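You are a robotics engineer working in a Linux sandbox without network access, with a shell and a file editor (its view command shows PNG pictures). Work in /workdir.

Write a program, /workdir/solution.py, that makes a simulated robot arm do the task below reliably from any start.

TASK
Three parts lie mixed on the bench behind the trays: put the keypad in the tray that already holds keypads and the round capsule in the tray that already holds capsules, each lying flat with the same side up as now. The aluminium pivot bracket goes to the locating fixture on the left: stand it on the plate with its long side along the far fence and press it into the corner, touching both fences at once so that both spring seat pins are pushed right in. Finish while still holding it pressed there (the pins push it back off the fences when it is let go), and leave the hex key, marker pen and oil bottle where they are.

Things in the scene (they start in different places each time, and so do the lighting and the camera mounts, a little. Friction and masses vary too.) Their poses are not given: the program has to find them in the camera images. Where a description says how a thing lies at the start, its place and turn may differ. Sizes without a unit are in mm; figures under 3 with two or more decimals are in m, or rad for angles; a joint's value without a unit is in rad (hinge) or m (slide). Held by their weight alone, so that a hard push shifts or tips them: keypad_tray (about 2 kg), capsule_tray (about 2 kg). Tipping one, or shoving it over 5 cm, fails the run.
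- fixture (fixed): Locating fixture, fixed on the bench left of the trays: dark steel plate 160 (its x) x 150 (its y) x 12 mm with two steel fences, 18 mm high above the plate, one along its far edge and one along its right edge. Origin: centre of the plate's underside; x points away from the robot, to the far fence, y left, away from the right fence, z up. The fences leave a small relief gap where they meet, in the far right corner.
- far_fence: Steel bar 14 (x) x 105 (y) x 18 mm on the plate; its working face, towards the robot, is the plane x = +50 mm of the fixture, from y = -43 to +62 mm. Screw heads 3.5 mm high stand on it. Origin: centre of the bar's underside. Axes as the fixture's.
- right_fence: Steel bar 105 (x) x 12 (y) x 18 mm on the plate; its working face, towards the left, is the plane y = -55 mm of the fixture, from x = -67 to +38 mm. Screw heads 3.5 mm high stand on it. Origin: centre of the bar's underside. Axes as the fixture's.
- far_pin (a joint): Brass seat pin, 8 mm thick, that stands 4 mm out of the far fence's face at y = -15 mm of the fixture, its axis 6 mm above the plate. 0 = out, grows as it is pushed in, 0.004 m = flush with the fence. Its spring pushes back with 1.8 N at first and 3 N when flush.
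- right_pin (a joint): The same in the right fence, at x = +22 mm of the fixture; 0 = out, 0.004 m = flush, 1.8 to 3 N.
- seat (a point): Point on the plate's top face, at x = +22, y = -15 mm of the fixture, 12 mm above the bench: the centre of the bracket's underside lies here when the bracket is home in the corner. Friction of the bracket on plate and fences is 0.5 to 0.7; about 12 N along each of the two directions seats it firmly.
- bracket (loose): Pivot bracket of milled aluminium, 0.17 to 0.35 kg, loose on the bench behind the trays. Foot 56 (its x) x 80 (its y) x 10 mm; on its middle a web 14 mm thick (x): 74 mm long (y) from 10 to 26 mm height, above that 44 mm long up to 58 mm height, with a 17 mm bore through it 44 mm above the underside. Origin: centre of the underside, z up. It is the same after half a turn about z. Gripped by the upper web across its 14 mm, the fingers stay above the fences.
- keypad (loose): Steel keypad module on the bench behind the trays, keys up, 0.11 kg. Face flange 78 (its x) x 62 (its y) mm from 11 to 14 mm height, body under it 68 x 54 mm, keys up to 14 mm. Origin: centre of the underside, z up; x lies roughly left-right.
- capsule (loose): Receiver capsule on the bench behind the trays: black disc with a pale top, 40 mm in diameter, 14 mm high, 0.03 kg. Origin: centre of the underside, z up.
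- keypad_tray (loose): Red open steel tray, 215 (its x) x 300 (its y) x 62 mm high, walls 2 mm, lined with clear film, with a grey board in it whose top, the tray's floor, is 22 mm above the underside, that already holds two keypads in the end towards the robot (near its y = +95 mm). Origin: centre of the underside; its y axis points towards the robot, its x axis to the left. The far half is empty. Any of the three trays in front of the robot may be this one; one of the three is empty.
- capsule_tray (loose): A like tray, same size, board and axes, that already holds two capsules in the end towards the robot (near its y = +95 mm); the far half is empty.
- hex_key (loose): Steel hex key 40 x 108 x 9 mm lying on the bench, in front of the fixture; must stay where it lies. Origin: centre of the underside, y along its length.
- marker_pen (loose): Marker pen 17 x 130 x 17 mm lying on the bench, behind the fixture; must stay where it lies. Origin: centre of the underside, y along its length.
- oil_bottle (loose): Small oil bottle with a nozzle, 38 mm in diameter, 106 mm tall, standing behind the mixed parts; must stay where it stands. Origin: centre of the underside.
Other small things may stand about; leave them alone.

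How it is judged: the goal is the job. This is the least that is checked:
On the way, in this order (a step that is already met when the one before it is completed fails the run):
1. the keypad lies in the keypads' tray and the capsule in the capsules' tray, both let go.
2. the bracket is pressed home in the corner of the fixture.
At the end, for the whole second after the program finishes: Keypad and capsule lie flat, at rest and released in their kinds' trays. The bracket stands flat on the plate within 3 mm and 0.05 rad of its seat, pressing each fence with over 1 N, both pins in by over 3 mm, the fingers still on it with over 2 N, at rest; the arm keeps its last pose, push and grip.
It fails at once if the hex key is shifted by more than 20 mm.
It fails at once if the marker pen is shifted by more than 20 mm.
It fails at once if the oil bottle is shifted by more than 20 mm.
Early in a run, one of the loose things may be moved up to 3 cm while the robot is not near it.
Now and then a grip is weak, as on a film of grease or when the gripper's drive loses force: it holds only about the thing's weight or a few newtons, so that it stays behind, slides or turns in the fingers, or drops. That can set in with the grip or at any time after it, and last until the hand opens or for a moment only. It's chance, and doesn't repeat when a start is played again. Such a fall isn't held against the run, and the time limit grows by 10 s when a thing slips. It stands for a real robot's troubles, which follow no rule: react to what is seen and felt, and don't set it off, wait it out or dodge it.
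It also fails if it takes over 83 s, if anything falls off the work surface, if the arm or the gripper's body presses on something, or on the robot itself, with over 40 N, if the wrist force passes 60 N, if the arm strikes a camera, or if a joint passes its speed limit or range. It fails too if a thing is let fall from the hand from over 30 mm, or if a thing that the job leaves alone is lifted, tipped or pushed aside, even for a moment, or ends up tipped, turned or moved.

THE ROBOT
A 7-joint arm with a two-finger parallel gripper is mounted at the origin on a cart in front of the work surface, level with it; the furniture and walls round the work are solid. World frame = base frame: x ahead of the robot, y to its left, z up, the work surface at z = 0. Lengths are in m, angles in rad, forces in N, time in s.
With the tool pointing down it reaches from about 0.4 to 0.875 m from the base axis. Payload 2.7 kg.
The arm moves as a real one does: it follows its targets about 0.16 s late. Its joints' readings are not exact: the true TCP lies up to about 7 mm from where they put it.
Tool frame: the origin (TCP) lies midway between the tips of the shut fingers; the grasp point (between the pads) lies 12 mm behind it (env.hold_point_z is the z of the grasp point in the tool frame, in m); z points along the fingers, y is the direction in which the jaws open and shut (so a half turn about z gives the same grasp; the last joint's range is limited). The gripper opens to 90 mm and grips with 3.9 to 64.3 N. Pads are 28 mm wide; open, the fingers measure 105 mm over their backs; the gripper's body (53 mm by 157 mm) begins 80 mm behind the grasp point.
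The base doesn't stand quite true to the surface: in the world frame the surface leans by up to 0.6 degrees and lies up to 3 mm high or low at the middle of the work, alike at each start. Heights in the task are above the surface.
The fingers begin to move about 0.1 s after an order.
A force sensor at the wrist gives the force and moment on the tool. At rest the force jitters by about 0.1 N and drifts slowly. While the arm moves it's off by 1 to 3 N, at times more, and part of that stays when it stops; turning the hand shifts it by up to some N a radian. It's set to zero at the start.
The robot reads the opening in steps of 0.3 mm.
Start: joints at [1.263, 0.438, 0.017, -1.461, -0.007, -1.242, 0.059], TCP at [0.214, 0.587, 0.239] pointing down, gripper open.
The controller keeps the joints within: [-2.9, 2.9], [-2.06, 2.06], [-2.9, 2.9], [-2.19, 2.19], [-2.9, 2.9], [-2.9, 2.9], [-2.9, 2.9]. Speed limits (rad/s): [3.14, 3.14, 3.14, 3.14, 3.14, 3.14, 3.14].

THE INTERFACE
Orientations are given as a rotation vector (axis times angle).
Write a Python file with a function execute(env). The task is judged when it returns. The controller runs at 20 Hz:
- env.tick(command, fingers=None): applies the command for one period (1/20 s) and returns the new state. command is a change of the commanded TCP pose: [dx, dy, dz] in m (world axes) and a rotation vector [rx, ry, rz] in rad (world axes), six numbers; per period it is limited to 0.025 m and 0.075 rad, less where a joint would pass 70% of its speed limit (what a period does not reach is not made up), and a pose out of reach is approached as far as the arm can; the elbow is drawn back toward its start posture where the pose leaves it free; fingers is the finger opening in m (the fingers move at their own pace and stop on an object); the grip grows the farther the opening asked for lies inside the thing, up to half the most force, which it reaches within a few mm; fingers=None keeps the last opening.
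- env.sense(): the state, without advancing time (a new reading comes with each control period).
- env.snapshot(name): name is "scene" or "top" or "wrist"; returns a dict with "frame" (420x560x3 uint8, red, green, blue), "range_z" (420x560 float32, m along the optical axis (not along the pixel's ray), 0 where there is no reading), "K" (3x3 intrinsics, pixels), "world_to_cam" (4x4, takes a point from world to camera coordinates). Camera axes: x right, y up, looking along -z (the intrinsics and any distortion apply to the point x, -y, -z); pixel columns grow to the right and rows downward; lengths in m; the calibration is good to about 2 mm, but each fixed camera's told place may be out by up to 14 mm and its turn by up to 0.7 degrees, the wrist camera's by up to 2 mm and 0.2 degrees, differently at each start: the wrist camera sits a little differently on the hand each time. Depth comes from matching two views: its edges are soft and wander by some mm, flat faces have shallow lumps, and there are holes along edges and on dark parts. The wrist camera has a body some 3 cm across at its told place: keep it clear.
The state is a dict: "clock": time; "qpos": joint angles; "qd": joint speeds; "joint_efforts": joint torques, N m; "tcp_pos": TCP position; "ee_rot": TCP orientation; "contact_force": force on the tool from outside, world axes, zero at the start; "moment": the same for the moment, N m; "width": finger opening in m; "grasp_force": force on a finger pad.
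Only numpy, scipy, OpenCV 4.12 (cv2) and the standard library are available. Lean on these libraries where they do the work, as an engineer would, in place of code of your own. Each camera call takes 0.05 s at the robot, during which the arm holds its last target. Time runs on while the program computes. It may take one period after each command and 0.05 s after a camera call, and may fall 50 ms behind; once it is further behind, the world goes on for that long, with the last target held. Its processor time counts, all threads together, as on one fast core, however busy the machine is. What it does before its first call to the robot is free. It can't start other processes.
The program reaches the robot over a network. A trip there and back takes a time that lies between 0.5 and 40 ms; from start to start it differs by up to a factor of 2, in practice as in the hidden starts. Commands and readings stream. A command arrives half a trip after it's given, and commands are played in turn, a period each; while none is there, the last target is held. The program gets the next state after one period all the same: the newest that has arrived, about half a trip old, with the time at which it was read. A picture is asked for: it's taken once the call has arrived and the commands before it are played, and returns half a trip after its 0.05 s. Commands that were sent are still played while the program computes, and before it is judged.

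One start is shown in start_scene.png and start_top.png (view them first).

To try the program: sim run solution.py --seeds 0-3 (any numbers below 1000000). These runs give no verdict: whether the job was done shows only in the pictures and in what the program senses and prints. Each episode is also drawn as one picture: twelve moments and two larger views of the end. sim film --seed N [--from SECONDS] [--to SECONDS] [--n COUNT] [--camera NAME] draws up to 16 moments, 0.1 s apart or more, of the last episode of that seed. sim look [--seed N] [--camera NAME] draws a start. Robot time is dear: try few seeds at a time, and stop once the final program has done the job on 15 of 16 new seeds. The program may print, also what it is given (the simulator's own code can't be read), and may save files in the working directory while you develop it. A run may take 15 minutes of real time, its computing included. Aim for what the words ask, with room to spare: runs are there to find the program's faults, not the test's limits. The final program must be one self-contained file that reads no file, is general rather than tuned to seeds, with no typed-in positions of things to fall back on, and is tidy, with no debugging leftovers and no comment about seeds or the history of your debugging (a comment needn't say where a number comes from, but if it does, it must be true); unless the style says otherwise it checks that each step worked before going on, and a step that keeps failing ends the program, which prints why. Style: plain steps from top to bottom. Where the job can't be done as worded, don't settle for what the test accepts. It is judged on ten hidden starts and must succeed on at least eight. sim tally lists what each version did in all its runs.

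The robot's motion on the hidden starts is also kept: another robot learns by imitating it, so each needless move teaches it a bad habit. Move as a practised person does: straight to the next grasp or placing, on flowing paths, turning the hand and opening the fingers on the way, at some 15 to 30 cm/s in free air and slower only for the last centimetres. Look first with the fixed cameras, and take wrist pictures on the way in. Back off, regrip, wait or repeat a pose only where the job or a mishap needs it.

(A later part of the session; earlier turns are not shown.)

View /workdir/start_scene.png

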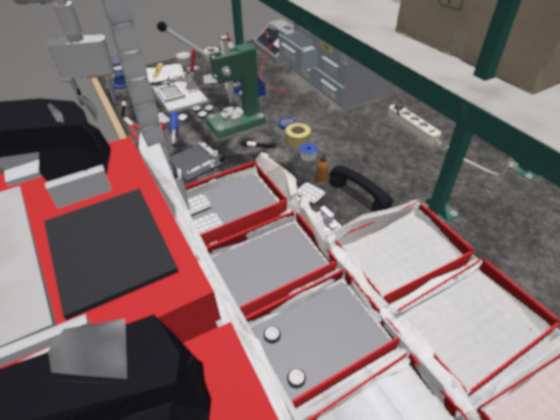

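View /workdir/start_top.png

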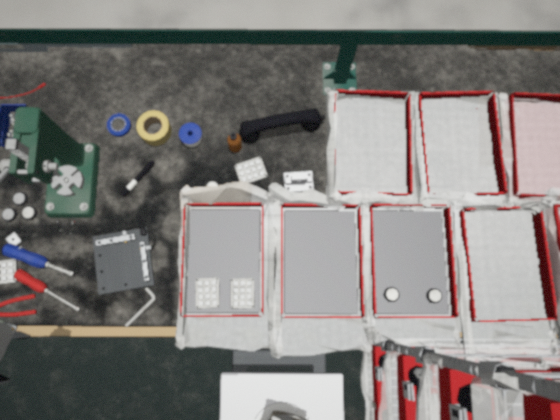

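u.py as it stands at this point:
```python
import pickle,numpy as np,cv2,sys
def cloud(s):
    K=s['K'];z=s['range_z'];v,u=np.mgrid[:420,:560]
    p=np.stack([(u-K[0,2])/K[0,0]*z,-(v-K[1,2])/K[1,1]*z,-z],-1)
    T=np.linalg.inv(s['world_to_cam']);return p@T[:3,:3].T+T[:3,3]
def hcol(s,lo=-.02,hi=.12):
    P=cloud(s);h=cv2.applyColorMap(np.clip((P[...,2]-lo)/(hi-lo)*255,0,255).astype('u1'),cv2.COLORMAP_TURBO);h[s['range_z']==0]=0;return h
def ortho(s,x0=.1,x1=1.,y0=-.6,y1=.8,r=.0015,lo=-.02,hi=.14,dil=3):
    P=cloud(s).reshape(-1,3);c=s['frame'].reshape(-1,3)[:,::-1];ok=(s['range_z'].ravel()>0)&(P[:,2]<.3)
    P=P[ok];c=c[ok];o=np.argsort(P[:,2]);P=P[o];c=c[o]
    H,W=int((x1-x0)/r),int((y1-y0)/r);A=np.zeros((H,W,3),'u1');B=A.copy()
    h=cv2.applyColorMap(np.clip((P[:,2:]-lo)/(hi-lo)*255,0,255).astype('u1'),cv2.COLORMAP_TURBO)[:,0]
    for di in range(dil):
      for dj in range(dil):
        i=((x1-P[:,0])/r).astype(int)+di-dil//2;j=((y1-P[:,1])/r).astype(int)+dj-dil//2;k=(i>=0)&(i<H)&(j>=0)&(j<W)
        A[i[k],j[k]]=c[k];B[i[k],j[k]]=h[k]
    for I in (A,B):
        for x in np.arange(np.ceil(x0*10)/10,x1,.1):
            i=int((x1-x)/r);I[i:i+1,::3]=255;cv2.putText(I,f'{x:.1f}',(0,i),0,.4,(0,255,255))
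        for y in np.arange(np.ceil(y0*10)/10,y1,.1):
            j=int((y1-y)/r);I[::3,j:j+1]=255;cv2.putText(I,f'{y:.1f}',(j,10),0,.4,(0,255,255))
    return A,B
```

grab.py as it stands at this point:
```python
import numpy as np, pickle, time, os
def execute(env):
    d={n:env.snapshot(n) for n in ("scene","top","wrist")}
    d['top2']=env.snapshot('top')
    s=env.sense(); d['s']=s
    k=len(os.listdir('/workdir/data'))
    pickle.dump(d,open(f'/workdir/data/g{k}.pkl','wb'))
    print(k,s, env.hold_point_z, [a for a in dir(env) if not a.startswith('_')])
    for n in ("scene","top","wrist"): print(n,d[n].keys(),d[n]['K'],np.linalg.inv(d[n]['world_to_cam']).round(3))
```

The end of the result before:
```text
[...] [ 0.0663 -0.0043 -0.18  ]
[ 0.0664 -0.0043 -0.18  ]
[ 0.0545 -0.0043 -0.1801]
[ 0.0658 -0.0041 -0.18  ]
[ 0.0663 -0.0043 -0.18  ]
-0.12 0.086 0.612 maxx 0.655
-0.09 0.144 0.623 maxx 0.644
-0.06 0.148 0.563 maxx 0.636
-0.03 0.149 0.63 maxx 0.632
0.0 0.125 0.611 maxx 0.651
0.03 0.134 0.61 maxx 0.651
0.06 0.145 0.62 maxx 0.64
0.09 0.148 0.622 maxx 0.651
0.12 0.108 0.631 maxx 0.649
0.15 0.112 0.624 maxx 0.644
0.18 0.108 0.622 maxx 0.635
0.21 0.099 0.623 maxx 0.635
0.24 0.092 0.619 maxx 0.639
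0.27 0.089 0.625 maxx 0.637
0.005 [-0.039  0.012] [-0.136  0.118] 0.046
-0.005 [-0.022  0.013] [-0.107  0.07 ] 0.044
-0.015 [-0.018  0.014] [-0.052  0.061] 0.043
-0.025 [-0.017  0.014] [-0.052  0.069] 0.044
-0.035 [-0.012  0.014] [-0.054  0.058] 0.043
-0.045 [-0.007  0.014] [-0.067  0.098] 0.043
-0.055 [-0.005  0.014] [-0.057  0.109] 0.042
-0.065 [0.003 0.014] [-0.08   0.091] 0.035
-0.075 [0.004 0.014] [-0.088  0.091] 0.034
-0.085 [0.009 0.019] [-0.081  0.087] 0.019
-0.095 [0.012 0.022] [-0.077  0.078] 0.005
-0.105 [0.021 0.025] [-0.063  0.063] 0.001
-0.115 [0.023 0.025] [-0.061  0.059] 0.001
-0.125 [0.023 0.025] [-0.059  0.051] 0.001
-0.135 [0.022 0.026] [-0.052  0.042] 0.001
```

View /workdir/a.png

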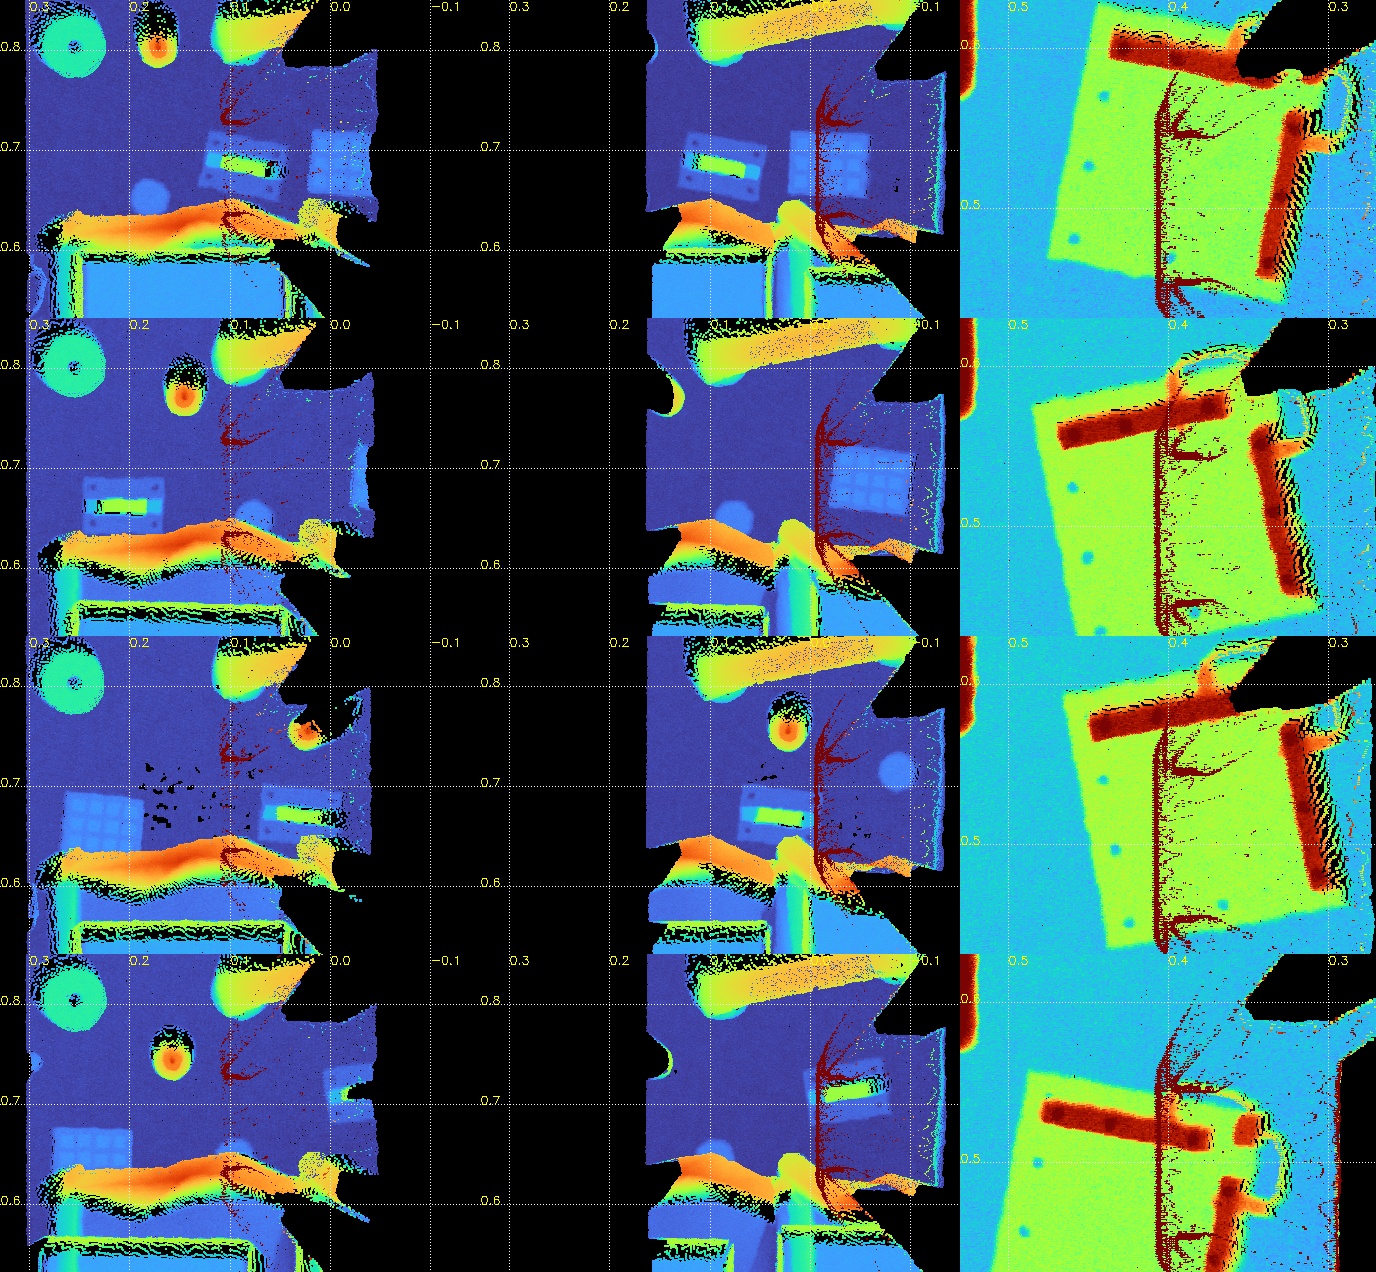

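```bash
cd /workdir; cat > probe.py <<'E'
import numpy as np, pickle, time, os
from scipy.spatial.transform import Rotation as R
def execute(env):
    D={'w':[]}
    s=env.sense(); c=np.array(s['tcp_pos']); yaw=np.radians(70)
    def go(p,y,v=.25,f=None):
        nonlocal c,yaw,s
        p=np.array(p);n=int(np.linalg.norm(p-c)/v*20*1.3)+6;c0=c.copy();y0=yaw
        for i in range(1,n+1):
            t=i/n;t=t*t*(3-2*t);q=c0+(p-c0)*t;yy=y0+(y-y0)*t
            s=env.tick(np.r_[q-c,0,0,yy-yaw],f);c=q;yaw=yy
    def snap(n='wrist'):
        w=env.snapshot(n);w['s']=env.sense();D['w'].append(w)
    def wait(n,f=None,pr=False):
        nonlocal s
        for i in range(n):
            s=env.tick(np.zeros(6),f)
            if pr:print(round(s['clock'],2),round(s['width'],4),round(s['grasp_force'],1),s['contact_force'].round(1),(s['tcp_pos']*1e3).round(1))
    def down(z,v,lim):
        nonlocal s,c
        f0=s['contact_force'].copy()
        while c[2]>z and np.linalg.norm(s['contact_force']-f0)<lim:
            s=env.tick([0,0,-v/20,0,0,0]);c=c-[0,0,v/20];print('  ',(c[2]*1e3).round(1),(s['tcp_pos']*1e3).round(1),(s['contact_force']-f0).round(1))
    h=np.pi/2
    go([.625,.15,.16],h);wait(6);snap();wait(22,0.,True);snap()
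    go([.625,.15,.125],h);wait(5)
    down(.065,.06,5);wait(4,pr=True);snap('scene')
    go([.625,.15,.16],h);go([.66,.29,.16],h);wait(5);snap();go([.66,.29,.02],h);wait(5)
    down(-.02,.02,10);wait(10,pr=True)
    go([.66,.29,.1],h)
    pickle.dump(D,open('/workdir/probe.pkl','wb'))
E
sim run probe.py --seeds 0-0; python3 -c "
from u import *
from scipy.spatial.transform import Rotation as R
D=pickle.load(open('probe.pkl','rb'))
I=np.zeros((600,1600,3),'u1')
for k in (0,1):
  w=D['w'][k];s=w['s'];P=(cloud(w)[w['range_z']>0]-s['tcp_pos'])@R.from_rotvec(s['ee_rot']).as_matrix();P=P[(P[:,2]<.005)&(P[:,2]>-.14)&(abs(P[:,1])<.099)&(P[:,0]>.008)]
  I[(560+P[:,2]*4000).astype(int),(400+800*k+P[:,1]*4000).astype(int)]=255
I[::40,::4]=(0,255,0);I[::4,::40]=(0,255,0)
cv2.imwrite('a.png',I)
P=cloud(D['w'][3]);m=np.hypot(P[...,0]-.66,P[...,1]-.29)<.02;print(np.median(P[m][:,2]))
"
```

View /workdir/a.png

```text
seed 0: ran (13.89 s)
  peaks (forces smoothed over 0.04 s; joint_speed as a share of its limit): {'wrist_N': 21.67, 'joint_speed': 0.21}
  printed:
    3.82 0.0896 0.0 [-2.5  0.3 -0.3] [625.1 150.8 160.7]
    3.87 0.0896 0.0 [-2.7  0.3 -0.3] [625.2 150.8 160.7]
    3.92 0.0888 0.0 [-2.7  0.3 -0.4] [625.3 150.7 160.6]
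    3.97 0.0847 0.0 [-2.9  0.3 -0.3] [625.3 150.7 160.6]
    4.02 0.0794 0.0 [-3.   0.5 -0.1] [625.4 150.6 160.6]
    4.07 0.0736 0.0 [-2.8  0.5  0.1] [625.5 150.6 160.5]
    4.12 0.0678 0.0 [-2.7  0.3 -0.2] [625.6 150.6 160.5]
    4.17 0.0617 0.0 [-2.8  0.3 -0.1] [625.6 150.6 160.5]
    4.22 0.0559 0.0 [-2.6  0.4 -0. ] [625.7 150.6 160.4]
    4.27 0.0498 0.0 [-2.5  0.3 -0.1] [625.8 150.6 160.4]
    4.32 0.0439 0.0 [-2.6  0.5 -0.3] [625.9 150.6 160.4]
    4.37 0.0378 0.0 [-2.8  0.4 -0.4] [625.9 150.6 160.3]
    4.42 0.0317 0.0 [-2.8  0.5 -0.4] [626.  150.6 160.3]
    4.47 0.0259 0.0 [-2.7  0.5 -0.5] [626.1 150.6 160.3]
    4.52 0.0198 0.0 [-2.7  0.3 -0.3] [626.1 150.7 160.2]
    4.57 0.0137 0.0 [-2.5  0.3 -0.3] [626.2 150.7 160.2]
    4.62 0.0079 0.0 [-2.7  0.2 -0.3] [626.2 150.7 160.2]
    4.67 0.0029 0.0 [-2.7  0.1 -0.4] [626.3 150.7 160.1]
    4.72 0.0009 0.0 [-2.7  0.3 -0.2] [626.4 150.7 160.1]
    4.77 0.0006 0.0 [-2.9 -0.1 -0.1] [626.2 150.7 159.9]
    4.82 0.0006 0.0 [-2.7  0.2 -0.6] [625.8 150.6 159.6]
    4.87 0.0006 0.0 [-2.6  0.  -0.2] [625.5 150.5 159.7]
       122.0 [625.1 150.3 126.5] [ 0.3 -0.2  0. ]
       119.0 [625.3 150.4 126.4] [ 0.5 -0.4  0.4]
       116.0 [625.6 150.4 125.8] [ 0.6 -0.1  0.5]
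       113.0 [625.7 150.5 124.3] [ 0.7 -0.1  0.2]
       110.0 [625.7 150.5 121.9] [ 0.5 -1.2  0.9]
       107.0 [625.5 150.5 119. ] [ 1.4 -0.2  0.5]
       104.0 [625.3 150.4 115.8] [1.1 0.6 0.6]
       101.0 [625.2 150.4 112.7] [0.3 0.  0.2]
       98.0 [625.1 150.4 109.6] [0.6 0.6 0.1]
       95.0 [625.1 150.4 106.5] [0.2 0.2 0.5]
       92.0 [625.1 150.4 103.5] [ 0.5 -0.3  0.4]
       89.0 [625.1 150.4 100.5] [-0.2 -0.4  0.2]
       86.0 [625.2 150.4  97.6] [-0.3 -0.6  0.2]
       83.0 [625.2 150.4  94.6] [ 0.2 -0.2  0.6]
       80.0 [625.2 150.4  91.6] [ 0.3 -0.2 -0.3]
       77.0 [625.2 150.4  88.6] [ 0.3  0.2 -0.1]
       74.0 [625.2 150.4  85.6] [-0.6 -0.4 -0.1]
       71.0 [625.2 150.4  82.7] [-0.6 -0.8 -0.2]
       68.0 [625.2 150.4  79.7] [ 0.1 -0.5  0. ]
       65.0 [625.2 150.4  76.7] [ 1.  -0.2 -0. ]
    6.7 0.0006 0.0 [-1.3  0.3  0.5] [625.2 150.4  73.7]
    6.75 0.0006 0.0 [-2.5  0.  -0.1] [625.2 150.4  70.7]
    6.8 0.0006 0.0 [-3.   0.  -0.6] [625.  150.3  68.3]
    6.85 0.0006 0.0 [-2.2  0.2 -0.1] [624.8 150.3  66.8]
       19.0 [660.2 291.1  21.3] [-0.1  0.1  0.1]
       18.0 [660.4 291.   21.4] [-0.1  0.5  0.3]
       17.0 [660.6 290.9  21.4] [0.2 0.8 0. ]
       16.0 [660.9 291.   21.2] [-0.   0.6  0.3]
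       15.0 [660.8 290.8  20.3] [0.  0.3 0.4]
       14.0 [660.5 290.6  19.1] [0.2 0.1 0.2]
       13.0 [660.3 290.4  17.9] [0.6 0.  0.8]
       12.0 [660.2 290.3  16.7] [0.1 0.2 1. ]
       11.0 [660.2 290.3  15.6] [-0.6  0.3  0.5]
       10.0 [660.2 290.3  14.5] [-0.3 -0.   0.3]
       9.0 [660.2 290.3  13.5] [-0.5  0.3  0.3]
       8.0 [660.2 290.3  12.5] [0.4 0.4 0. ]
       7.0 [660.2 290.2  11.5] [ 0.3  0.7 -0.2]
       6.0 [660.2 290.4  10.5] [0.3 0.3 0. ]
       5.0 [660.1 290.6   9.5] [ 0.2  0.5 -0.3]
       4.0 [660.1 290.7   8.5] [-0.6 -0.  -0.3]
       3.0 [660.1 290.7   7.5] [-0.8  0.6 -0.4]
       2.0 [660.1 290.6   6.5] [-0.7  0.8 -0.8]
       1.0 [660.1 290.6   6.1] [-3.8  0.3 13.8]
    11.32 0.0006 6.1 [-6.2  0.1 12. ] [660.1 290.6   6.1]
    11.37 0.0006 7.9 [-8.4 -0.6 15.6] [660.1 290.6   6.1]
    11.42 0.0006 9.8 [-9.1 -0.8 19.3] [660.1 290.6   6.1]
    11.47 0.0006 9.8 [-9.2 -0.6 19.3] [660.1 290.6   6.1]
    11.52 0.0006 10.2 [-9.9 -1.  20. ] [660.1 290.6   6.1]
    11.57 0.0006 10.2 [-10.1  -1.1  20.2] [660.1 290.6   6.1]
    11.62 0.0006 10.2 [-10.2  -1.1  20.1] [660.1 290.6   6.1]
    11.67 0.0006 10.2 [-10.2  -1.2  20.2] [660.1 290.6   6.1]
    11.72 0.0006 10.2 [-10.2  -1.1  20.2] [660.1 290.6   6.1]
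    11.77 0.0006 10.2 [-10.1  -1.1  20.1] [660.1 290.6   6.1]
seed 0 drawn, picture: /workdir/pics/film_14_0.png
1 run
0.20803871821305453
```

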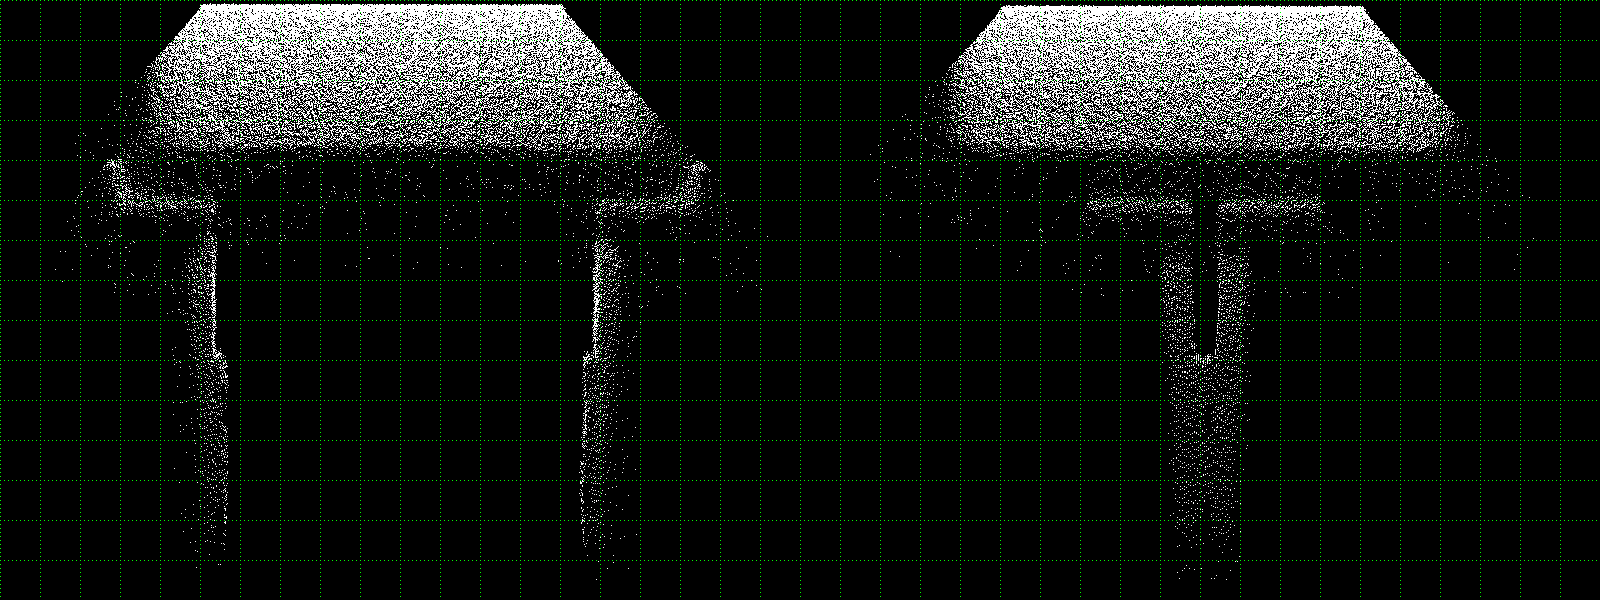

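```bash
cd /workdir; sim run grab.py --seeds 8-31 | tail -1; cat > part1.py <<'E'
"""Sort a keypad and a capsule into their trays, then press a bracket into a fixture.

The top camera tells the trays apart and gives a first idea of where things are.
Wrist pictures taken on the way in give the poses that the hand works to, and the
wrist force guides every set-down and the final press.  Units: m, rad, N, s.
"""
from collections import deque
from dataclasses import dataclass, replace

import cv2
import numpy as np
from scipy.optimize import least_squares
from scipy.spatial.transform import Rotation

cv2.setNumThreads(1)


class Failure(Exception):
    """The job cannot go on."""


class Mishap(Exception):
    """A step went wrong in a way that another try may mend."""


# ---------------------------------------------------------------- geometry

def turn(angle):
    c, s = np.cos(angle), np.sin(angle)
    return np.array([[c, -s], [s, c]])


def nearest_angle(angle, reference, period=np.pi):
    """The angle, give or take whole periods, that lies nearest to the reference."""
    return reference + (angle - reference + period / 2) % period - period / 2


def distance(a, b):
    return float(np.hypot(a[0] - b[0], a[1] - b[1]))


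@dataclass(frozen=True)
class Pose:
    """Where a thing stands; z is the height of its underside."""
    xy: np.ndarray
    yaw: float = 0.0
    z: float = 0.0

    def to_world(self, local):
        return self.xy + np.asarray(local) @ turn(self.yaw).T

    def to_local(self, world):
        return (np.asarray(world) - self.xy) @ turn(self.yaw)


@dataclass(frozen=True)
class Shape:
    """An upright box, or a disc, centred on its pose."""
    size: tuple
    height: float
    disc: bool = False

    def outside(self, local):
        """Signed distance of points from the outline, positive outside."""
        if self.disc:
            return np.linalg.norm(local, axis=-1) - self.size[0] / 2
        d = np.abs(local) - np.array(self.size) / 2
        return np.linalg.norm(np.maximum(d, 0), axis=-1) + np.minimum(d.max(axis=-1), 0)

    def rim(self, pose):
        """World points along the top edge."""
        if self.disc:
            a = np.linspace(0, 2 * np.pi, 32)
            unit = np.c_[np.cos(a), np.sin(a)]
        else:
            t, one = np.linspace(-1, 1, 40), np.ones(40)
            unit = np.r_[np.c_[t, one], np.c_[t, -one], np.c_[one, t], np.c_[-one, t]]
        xy = pose.to_world(unit * self.size / 2)
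        return np.c_[xy, np.full(len(xy), pose.z + self.height)]


# Each shape's x is the direction in which the jaws normally close on it.
PARTS = {"keypad": Shape((0.062, 0.078), 0.014),
         "capsule": Shape((0.040, 0.040), 0.014, disc=True),
         "bracket": Shape((0.056, 0.080), 0.010)}
WEB = Shape((0.014, 0.044), 0.058)
PLATE = Shape((0.160, 0.150), 0.012)
SEAT = (0.022, -0.015)
TRAY = Shape((0.300, 0.215), 0.062)          # x points away from the robot
TRAY_FLOOR = 0.022


# ---------------------------------------------------------------- pictures

class Grid:
    """A rectangle of the bench cut into square cells; rows run along x."""

    def __init__(self, centre, half_size, cell):
        self.cell = cell
        self.shape = tuple(np.broadcast_to(2 * np.round(np.divide(half_size, cell)) + 1, 2).astype(int))
        self.corner = centre - (np.array(self.shape) - 1) / 2 * cell

    def xy(self, index=None):
        if index is None:
            index = np.moveaxis(np.indices(self.shape), 0, -1)
        return self.corner + np.asarray(index) * self.cell


class Picture:
    """A snapshot, with each pixel's height above the bench."""

    def __init__(self, shot, bench=None):
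        self.colour = shot["frame"]
        self.depth = cv2.medianBlur(shot["range_z"], 3)
        self.projection = shot["K"] @ np.diag([1.0, -1.0, -1.0]) @ shot["world_to_cam"][:3]
        self.rays = np.linalg.inv(self.projection[:, :3])
        self.eye = -self.rays @ self.projection[:, 3]
        self.bench = self.fit_bench() if bench is None else bench
        up = np.array([-self.bench[0], -self.bench[1], 1.0])
        du, dv, d0 = (up @ self.rays).astype(np.float32)
        v, u = (np.arange(n, dtype=np.float32) for n in self.depth.shape)
        self.height = self.depth * (du * u + (dv * v + d0)[:, None])
        self.height += np.float32(up @ self.eye - self.bench[2])
        self.height[self.depth == 0] = np.nan

    def points(self, stride):
        """World points of every stride-th pixel, and those pixels' indices."""
        v, u = (stride * i for i in np.nonzero(self.depth[::stride, ::stride]))
        rays = np.c_[u, v, np.ones(len(u))] @ self.rays.T
        return self.eye + rays * self.depth[v, u, None], (v, u)

    def fit_bench(self):
        """The plane z = a x + b y + c that most points near z = 0 lie on."""
        points, _ = self.points(6)
        points = points[np.abs(points[:, 2]) < 0.04]
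        if len(points) < 200:
            raise Failure("the camera does not see the bench")
        terms = np.c_[points[:, :2], np.ones(len(points))]
        plane = np.array([0, 0, np.percentile(points[:, 2], 30)])
        for band in (0.012, 0.009, 0.007, 0.005, 0.004, 0.004):
            near = np.abs(terms @ plane - points[:, 2]) < band
            plane = np.linalg.lstsq(terms[near], points[near, 2], rcond=None)[0]
        return plane

    def bench_z(self, xy):
        return float(self.bench @ [xy[0], xy[1], 1.0])

    def plan(self, image, grid, level, fill=np.nan):
        """The image as seen from straight above, true to scale at the given height."""
        cells = np.array([[0, grid.cell, grid.corner[0]], [grid.cell, 0, grid.corner[1]], [0, 0, 1]])
        lift = np.array([[1, 0, 0], [0, 1, 0], self.bench + [0, 0, level], [0, 0, 1]])
        return cv2.warpPerspective(image, self.projection @ lift @ cells, grid.shape[::-1],
                                   flags=cv2.INTER_LINEAR | cv2.WARP_INVERSE_MAP, borderValue=fill)

    def surface_level(self, centre, reach, nominal):
        """Measured height of the surface expected at the nominal one, or None."""
        heights = self.plan(self.height, Grid(centre, reach, 0.004), nominal)
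        heights = heights[np.abs(heights - nominal) < 0.006]
        return float(np.median(heights)) if heights.size > 40 else None

    def solid_points(self, tcp_z):
        """Points on things that stand up from the bench, leaving out the hand and
        everything pale: the trays' soft film, and parts whose shapes are known."""
        hsv = cv2.cvtColor(self.colour, cv2.COLOR_RGB2HSV)
        pale = (hsv[..., 1] < 60) & (hsv[..., 2] > 75) & (self.height > 0.008)
        hand = self.height > tcp_z - 0.015
        skip = cv2.dilate(pale.view(np.uint8), np.ones((7, 7))) | cv2.dilate(hand.view(np.uint8), np.ones((11, 11)))
        points, pixels = self.points(3)
        return points[(skip[pixels] == 0) & (self.height[pixels] > 0.006)]


# ---------------------------------------------------------------- finding things

def best_match(grid, layers, shape, yaws, margin):
    """Slide and turn a shape over the grid and return the best score and pose.

    Each layer is a map of evidence and a function that gives a cell's weight
    from its signed distance to the outline."""
    stamp = Grid(np.zeros(2), np.hypot(*shape.size) / 2 + margin, grid.cell).xy()
    best = (-np.inf, None)
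    for yaw in yaws:
        outside = shape.outside(stamp @ turn(yaw))
        score = sum(cv2.filter2D(evidence, -1, weight(outside).astype(np.float32), borderType=cv2.BORDER_CONSTANT)
                    for evidence, weight in layers)
        index = np.unravel_index(np.argmax(score), score.shape)
        if score[index] > best[0]:
            best = (float(score[index]), Pose(grid.xy(index), yaw))
    return best


def share(mask):
    return mask / mask.sum()


def match_top(picture, grid, shape, base, yaws, step=None):
    """Look for the shape's top face with lower ground round it.  The score is 1 for a
    perfect match; hidden cells count for nothing, contrary ones count against."""
    step = step or shape.height
    rise = picture.plan(picture.height, grid, base + shape.height) - (base + shape.height)
    top, low = np.abs(rise) < 0.4 * step, rise < -0.6 * step
    slack = 0.7 * grid.cell
    layers = [(np.float32(0.5 * top - low), lambda d: share(d < -slack)),
              (np.float32(0.5 * low - top), lambda d: share((d > slack) & (d < slack + 0.008)))]
    return best_match(grid, layers, shape, [0.0] if shape.disc else yaws, 0.012)


def fit_outline(picture, shape, pose, base):
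    """Fit the outline to the steps down from the shape's top face.  Returns the
    pose and the share of the outline that was seen."""
    grid = Grid(pose.xy, np.hypot(*shape.size) / 2 + 0.012, 0.001)
    heights = np.nan_to_num(picture.plan(picture.height, grid, base + shape.height) - base, nan=1.0)
    raised = (heights > 0.55 * shape.height).view(np.uint8)
    edge = (raised > cv2.erode(raised, cv2.getStructuringElement(cv2.MORPH_CROSS, (3, 3))))
    edge &= cv2.dilate(heights, np.ones((7, 7))) < shape.height + 0.005
    points = grid.xy(np.argwhere(edge))
    start = np.r_[pose.xy, pose.yaw]
    fitted = start
    for band in (0.007, 0.003):
        near = points[np.abs(shape.outside(Pose(fitted[:2], fitted[2]).to_local(points))) < band]

        def errors(p):
            return np.r_[shape.outside(Pose(p[:2], p[2]).to_local(near)), (p - start) * [0.2, 0.2, 0.005]]

        fitted = least_squares(errors, fitted, loss="soft_l1", f_scale=0.001, x_scale=[1, 1, 20],
                               ftol=1e-3, max_nfev=12).x
    perimeter = np.pi * shape.size[0] if shape.disc else 2 * sum(shape.size)
    return Pose(fitted[:2], fitted[2], picture.bench_z(fitted) + base), len(near) * grid.cell / perimeter


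def find_part(picture, name, centre, reach, support=0.0, least=0.25):
    """Pose of a part lying the right way up on a surface at the support height, or None."""
    shape = PARTS[name]
    base = picture.surface_level(centre, reach, support)
    if base is None:
        return None
    grid = Grid(centre, np.add(reach, 0.04), 0.003)
    yaws = np.radians(np.arange(-90, 90, 10))
    if name == "bracket":
        score, pose = match_top(picture, grid, WEB, base, yaws, step=0.04)
    else:
        score, pose = match_top(picture, grid, shape, base, yaws)
    if score < least:
        return None
    local_base = picture.surface_level(pose.xy, 0.07, base)
    pose, seen = fit_outline(picture, shape, pose, base if local_base is None else local_base)
    if DEBUG: print('   ',name,'score %.2f seen %.2f'%(score,seen),pose.xy.round(4),round(pose.yaw,3),round(pose.z,4))
    return pose


def find_fixture(picture, centre, reach, yaws):
    """Pose of the fixture's plate, or None."""
    base = picture.surface_level(centre, np.add(reach, 0.1), 0.0)
    if base is None:
        return None
    score, pose = match_top(picture, Grid(centre, np.add(reach, 0.11), 0.004), PLATE, base, yaws)
    if score < 0.35:
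        return None
    pose, seen = fit_outline(picture, PLATE, pose, base)
    if DEBUG: print('    fixture score %.2f seen %.2f'%(score,seen),pose.xy.round(4),round(pose.yaw,4),round(pose.z,4))
    return pose
DEBUG=True
E
cat > t1.py <<'E'
from part1 import *
import pickle,time
for k in range(5):
    D=pickle.load(open(f'd2/g{k}.pkl','rb'));print('=====',k)
    P=Picture(D['top']);print('top',P.bench)
    for n in PARTS: find_part(P,n,np.array([.69,.08]),(.06,.2),least=0)
    f=find_fixture(P,np.array([.5,.42]),.12,np.radians(np.arange(-40,41,5)))
    b=Picture(D['w'][1]).bench;print(b)
    for i in (0,1,2,9,10,11):
        t=time.process_time();P=Picture(D['w'][i],b);find_fixture(P,f.xy,.03,f.yaw+np.radians([-4,0,4]))
    print(time.process_time()-t)
    for n in PARTS:
      for i in range(2,8):
        t=time.process_time();P=Picture(D['w'][i],b);find_part(P,n,np.array([.69,.08]),(.06,.2),least=0.1)
      print(time.process_time()-t)
D=pickle.load(open('probe.pkl','rb'));P=Picture(D['w'][3]);print(P.bench_z([.66,.29])+P.surface_level(np.array([.66,.31]),.03,0))
E
OMP_NUM_THREADS=1 python3 t1.py
```

```text
24 run
===== 0
top [-8.59486362e-03  8.67394849e-05  1.25405443e-02]
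    keypad score 0.66 seen 0.40 [ 0.6797 -0.0274] -0.256 0.0041
    capsule score 0.37 seen 0.50 [ 0.6844 -0.0488] 0.0 0.0045
    bracket score 0.96 seen 0.24 [0.6879 0.0933] 0.014 0.005
    fixture score 0.68 seen 0.57 [0.5445 0.388 ] -0.18 0.0072
[0.00210745 0.00396076 0.0064558 ]
    fixture score 0.76 seen 0.66 [0.5325 0.3864] -0.1992 0.0095
    fixture score 0.83 seen 0.71 [0.5337 0.3842] -0.1929 0.0092
    fixture score 0.51 seen 0.41 [0.5348 0.3857] -0.1956 0.0092
    fixture score 0.81 seen 0.74 [0.534  0.3855] -0.1991 0.0091
    fixture score 0.80 seen 0.60 [0.534  0.3855] -0.191 0.0097
    fixture score 0.72 seen 0.59 [0.5342 0.3863] -0.1896 0.0095
0.04636579999999979
    keypad score 0.31 seen 0.14 [0.6871 0.0865] -0.273 0.0086
    keypad score 0.36 seen 0.10 [0.6926 0.086 ] -0.171 0.0088
    keypad score 0.69 seen 0.62 [ 0.6857 -0.0179] -0.072 0.0083
    keypad score 0.96 seen 0.92 [ 0.6852 -0.0178] -0.049 0.0078
    keypad score 0.85 seen 0.88 [ 0.6857 -0.0169] -0.056 0.0081
    keypad score 0.23 seen 0.22 [0.6904 0.0866] -0.239 0.0088
0.28381745700000005
    capsule score 0.73 seen 0.44 [0.6488 0.181 ] 0.0 0.0087
    capsule score 0.86 seen 0.64 [0.6533 0.1827] -0.0 0.0087
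    capsule score 0.88 seen 0.57 [0.6539 0.177 ] -0.0 0.0084
    capsule score 0.32 seen 0.48 [ 0.6963 -0.0375] -0.0 0.0078
    capsule score 0.89 seen 0.75 [0.6539 0.179 ] -0.0 0.0081
    capsule score 0.90 seen 0.49 [0.6557 0.1805] -0.0 0.009
0.019802832999999964
    bracket score 0.88 seen 0.58 [0.6825 0.0875] -0.18 0.0086
    bracket score 0.99 seen 0.65 [0.6843 0.0868] -0.162 0.0088
    bracket score 0.97 seen 0.75 [0.6838 0.087 ] -0.196 0.0084
    bracket score 1.00 seen 0.78 [0.6834 0.0865] -0.192 0.0078
    bracket score 1.00 seen 0.74 [0.6837 0.0863] -0.185 0.0082
    bracket score 0.47 seen 0.08 [0.6086 0.2218] 1.123 0.0089
0.21747378699999942
===== 1
top [-0.00679543  0.00669255  0.00517132]
    keypad score 0.84 seen 0.57 [ 0.6895 -0.0188] -0.006 -0.0023
    capsule score 0.36 seen 0.16 [0.7581 0.1679] -0.0 -0.0013
    bracket score 0.79 seen 0.22 [0.6534 0.229 ] 0.159 0.0012
    fixture score 0.68 seen 0.49 [0.5012 0.4162] 0.2153 0.004
[0.00404815 0.00353878 0.00651399]
    fixture score 0.74 seen 0.65 [0.5111 0.3965] 0.1963 0.0109
    fixture score 0.79 seen 0.67 [0.5131 0.3944] 0.2054 0.0102
    fixture score 0.46 seen 0.42 [0.5137 0.3947] 0.1981 0.0099
    fixture score 0.75 seen 0.62 [0.5129 0.3963] 0.2006 0.01
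    fixture score 0.81 seen 0.55 [0.5136 0.3957] 0.1993 0.0105
    fixture score 0.71 seen 0.47 [0.5135 0.396 ] 0.1977 0.0102
0.05068709699999996
    keypad score 0.34 seen 0.21 [0.6526 0.2029] -0.02 0.0098
    keypad score 0.34 seen 0.11 [0.6713 0.2082] -0.043 0.0098
    keypad score 0.33 seen 0.32 [0.6715 0.2078] 0.03 0.0094
    keypad score 1.00 seen 0.94 [ 0.6873 -0.0599] -0.118 0.0086
    keypad score 0.48 seen 0.41 [ 0.6885 -0.0596] -0.098 0.0088
    keypad score 0.40 seen 0.27 [0.6724 0.2048] 0.043 0.0098
0.30693877600000086
    capsule score 0.33 seen 0.23 [0.6451 0.0787] 0.0 0.0096
    capsule score 0.57 seen 0.40 [0.6451 0.0773] 0.0 0.0096
    capsule score 0.63 seen 0.45 [0.6453 0.0782] -0.0 0.0092
    capsule score 0.84 seen 0.48 [0.6459 0.0771] -0.0 0.0084
    capsule score 0.73 seen 0.49 [0.6463 0.0779] 0.0 0.0088
    capsule score 0.34 seen 0.05 [0.7732 0.1493] -0.0 0.0101
0.025196680000000526
    bracket score 1.00 seen 0.45 [0.6601 0.2063] 0.004 0.0099
    bracket score 1.00 seen 0.74 [0.6617 0.2053] -0.052 0.0098
    bracket score 1.00 seen 0.70 [0.6616 0.2042] 0.002 0.0093
    bracket score 0.62 seen 0.00 [0.765 0.134] -1.571 0.0088
    bracket score 0.87 seen 0.67 [0.662  0.2062] -0.005 0.009
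    bracket score 1.00 seen 0.80 [0.6629 0.2062] -0.001 0.0098
0.2231345719999993
===== 2
top [-0.00778801 -0.00908426  0.02169759]
    keypad score 0.63 seen 0.37 [0.6691 0.2164] -0.211 0.0135
    capsule score 0.70 seen 0.45 [ 0.7057 -0.0975] 0.0 0.0142
    bracket score 0.77 seen 0.21 [0.6619 0.0257] -0.023 0.0135
    fixture score 0.70 seen 0.45 [0.5247 0.3638] 0.2085 0.0137
[0.00310504 0.00328111 0.00730803]
    fixture score 0.72 seen 0.65 [0.5263 0.3779] 0.1886 0.0109
    fixture score 0.86 seen 0.68 [0.5284 0.3753] 0.1883 0.0104
    fixture score 0.55 seen 0.44 [0.529  0.3766] 0.1801 0.0102
    fixture score 0.81 seen 0.63 [0.5281 0.3761] 0.1809 0.0102
    fixture score 0.77 seen 0.61 [0.5285 0.3769] 0.1838 0.0107
    fixture score 0.66 seen 0.45 [0.5283 0.3782] 0.2045 0.0105
0.048806753000000924
    keypad score 0.89 seen 0.78 [0.6787 0.2258] -0.081 0.01
    keypad score 0.81 seen 0.61 [0.6584 0.2261] -0.116 0.0099
    keypad score 0.81 seen 0.64 [0.6587 0.2253] -0.128 0.0095
    keypad score 0.37 seen 0.07 [0.6622 0.0338] -0.093 0.0088
    keypad score 0.51 seen 0.35 [0.6495 0.2198] 1.466 0.0092
    keypad score 0.80 seen 0.52 [0.6588 0.2264] -0.111 0.0101
0.26147392100000033
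    capsule score 0.30 seen 0.45 [0.6925 0.2434] 0.0 0.0101
    capsule score 0.38 seen 0.18 [0.7537 0.0221] 0.0 0.01
    capsule score 0.37 seen 0.06 [0.7524 0.0231] -0.0 0.0097
    capsule score 0.97 seen 0.57 [ 0.7155 -0.0845] 0.0 0.0089
    capsule score 0.37 seen 0.00 [0.753 0.026] 0.0 0.0094
    capsule score 0.26 seen 0.37 [0.6726 0.2456] -0.0 0.0101
0.021817580000000447
    bracket score 0.60 seen 0.00 [0.615 0.116] 0.0 0.0098
    bracket score 0.63 seen 0.33 [0.6706 0.0441] -0.042 0.0098
    bracket score 1.00 seen 0.64 [0.6687 0.0298] -0.108 0.0095
    bracket score 1.00 seen 0.59 [0.669  0.0295] -0.157 0.0088
    bracket score 1.00 seen 0.65 [0.6693 0.0308] -0.13 0.0092
    bracket score 0.49 seen 0.22 [0.6129 0.2597] 0.159 0.0099
0.23036077899999974
===== 3
top [-0.00194106  0.00241296  0.01833846]
    keypad score 0.40 seen 0.38 [ 0.7286 -0.0305] 0.024 0.0127
    capsule score 0.45 seen 0.50 [ 0.7153 -0.0123] -0.0 0.0134
    bracket score 0.96 seen 0.46 [ 0.7199 -0.0311] 0.146 0.0127
    fixture score 0.72 seen 0.46 [0.4715 0.4331] -0.1825 0.0176
[0.00647217 0.00443189 0.00451179]
    fixture score 0.79 seen 0.54 [0.4654 0.4261] -0.1829 0.0107
    fixture score 0.67 seen 0.55 [0.4671 0.428 ] -0.1701 0.0097
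    fixture score 0.59 seen 0.42 [0.4671 0.4286] -0.173 0.0096
    fixture score 0.82 seen 0.58 [0.4667 0.426 ] -0.1798 0.01
    fixture score 0.80 seen 0.58 [0.4668 0.4262] -0.1766 0.0097
0.06093634099999967
    keypad score 0.64 seen 0.53 [0.6431 0.2374] -0.014 0.0095
    keypad score 0.70 seen 0.52 [0.6437 0.2364] -0.042 0.0092
    keypad score 0.68 seen 0.54 [0.6436 0.2361] -0.031 0.0089
    keypad score 0.42 seen 0.11 [ 0.7022 -0.0255] 0.513 0.0083
    keypad score 0.37 seen 0.25 [0.6349 0.2288] -1.604 0.0086
    keypad score 0.76 seen 0.62 [0.644  0.2374] -0.005 0.0092
0.30092795000000194
    capsule score 0.48 seen 0.43 [0.6548 0.2188] 0.0 0.0096
    capsule score 0.45 seen 0.34 [0.6427 0.0962] -0.0 0.009
    capsule score 0.50 seen 0.34 [0.6438 0.0955] 0.0 0.0087
    capsule score 0.61 seen 0.32 [0.6428 0.094 ] -0.0 0.008
    capsule score 0.49 seen 0.36 [0.6428 0.0962] 0.0 0.0083
    capsule score 0.43 seen 0.28 [0.6442 0.0971] -0.0 0.009
0.027844018999999776
    bracket score 0.69 seen 0.00 [0.738 0.167] -1.571 0.0098
    bracket score 0.57 seen 0.00 [0.741 0.167] -1.571 0.0097
    bracket score 0.58 seen 0.00 [0.735 0.158] 0.0 0.0093
    bracket score 1.00 seen 0.69 [ 0.7119 -0.0361] 0.124 0.0083
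    bracket score 0.70 seen 0.64 [ 0.7112 -0.0355] 0.14 0.0085
    bracket score 0.65 seen 0.00 [0.732 0.161] 0.0 0.0096
0.2520655170000019
===== 4
top [-0.00935628  0.00073467  0.00097546]
    keypad score 0.80 seen 0.59 [0.678  0.1925] -0.059 -0.0076
    capsule score 0.77 seen 0.57 [0.6733 0.0786] 0.0 -0.0076
    bracket score 0.99 seen 0.33 [ 0.6637 -0.024 ] 0.349 -0.0088
    fixture score 0.66 seen 0.49 [0.5215 0.4042] 0.1976 -0.0041
[0.00415734 0.00334776 0.0043999 ]
    fixture score 0.74 seen 0.63 [0.5276 0.4028] 0.211 0.0088
    fixture score 0.77 seen 0.70 [0.5293 0.4005] 0.2035 0.0081
    fixture score 0.44 seen 0.42 [0.5299 0.4011] 0.2093 0.0078
    fixture score 0.74 seen 0.66 [0.5285 0.4029] 0.2165 0.008
    fixture score 0.80 seen 0.57 [0.5297 0.4019] 0.2118 0.0085
    fixture score 0.72 seen 0.63 [0.5288 0.4022] 0.2137 0.0083
0.04866324199999994
    keypad score 1.00 seen 0.95 [0.692  0.1905] -0.011 0.0078
    keypad score 1.00 seen 0.94 [0.6839 0.2052] -0.017 0.0077
    keypad score 1.00 seen 0.94 [0.6834 0.2048] 0.005 0.0072
    keypad score 0.39 seen 0.12 [ 0.6867 -0.0314] -0.301 0.0066
    keypad score 0.82 seen 0.68 [0.6832 0.2053] 0.002 0.0069
    keypad score 1.00 seen 0.94 [0.6844 0.206 ] 0.004 0.0078
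0.29306786600000123
    capsule score 0.81 seen 0.40 [0.6902 0.0734] 0.0 0.0077
    capsule score 0.97 seen 0.58 [0.6886 0.0786] 0.0 0.0076
    capsule score 0.99 seen 0.68 [0.6914 0.0754] 0.0 0.0073
    capsule score 0.95 seen 0.57 [0.6893 0.0754] 0.0 0.0065
    capsule score 0.98 seen 0.53 [0.6914 0.0722] -0.0 0.0069
    capsule score 0.32 seen 0.00 [0.768 0.152] 0.0 0.008
0.01721908200000044
    bracket score 0.52 seen 0.18 [0.7631 0.1655] 1.574 0.0079
    bracket score 0.66 seen 0.00 [0.759 0.149] 0.0 0.0079
    bracket score 0.61 seen 0.00 [0.759 0.149] 0.0 0.0074
    bracket score 1.00 seen 0.72 [ 0.6812 -0.03  ] 0.251 0.0066
    bracket score 0.62 seen 0.00 [0.759 0.149] -0.349 0.0071
    bracket score 0.42 seen 0.00 [0.756 0.167] -0.349 0.008
0.22326649300000057
0.009522853950551531
```

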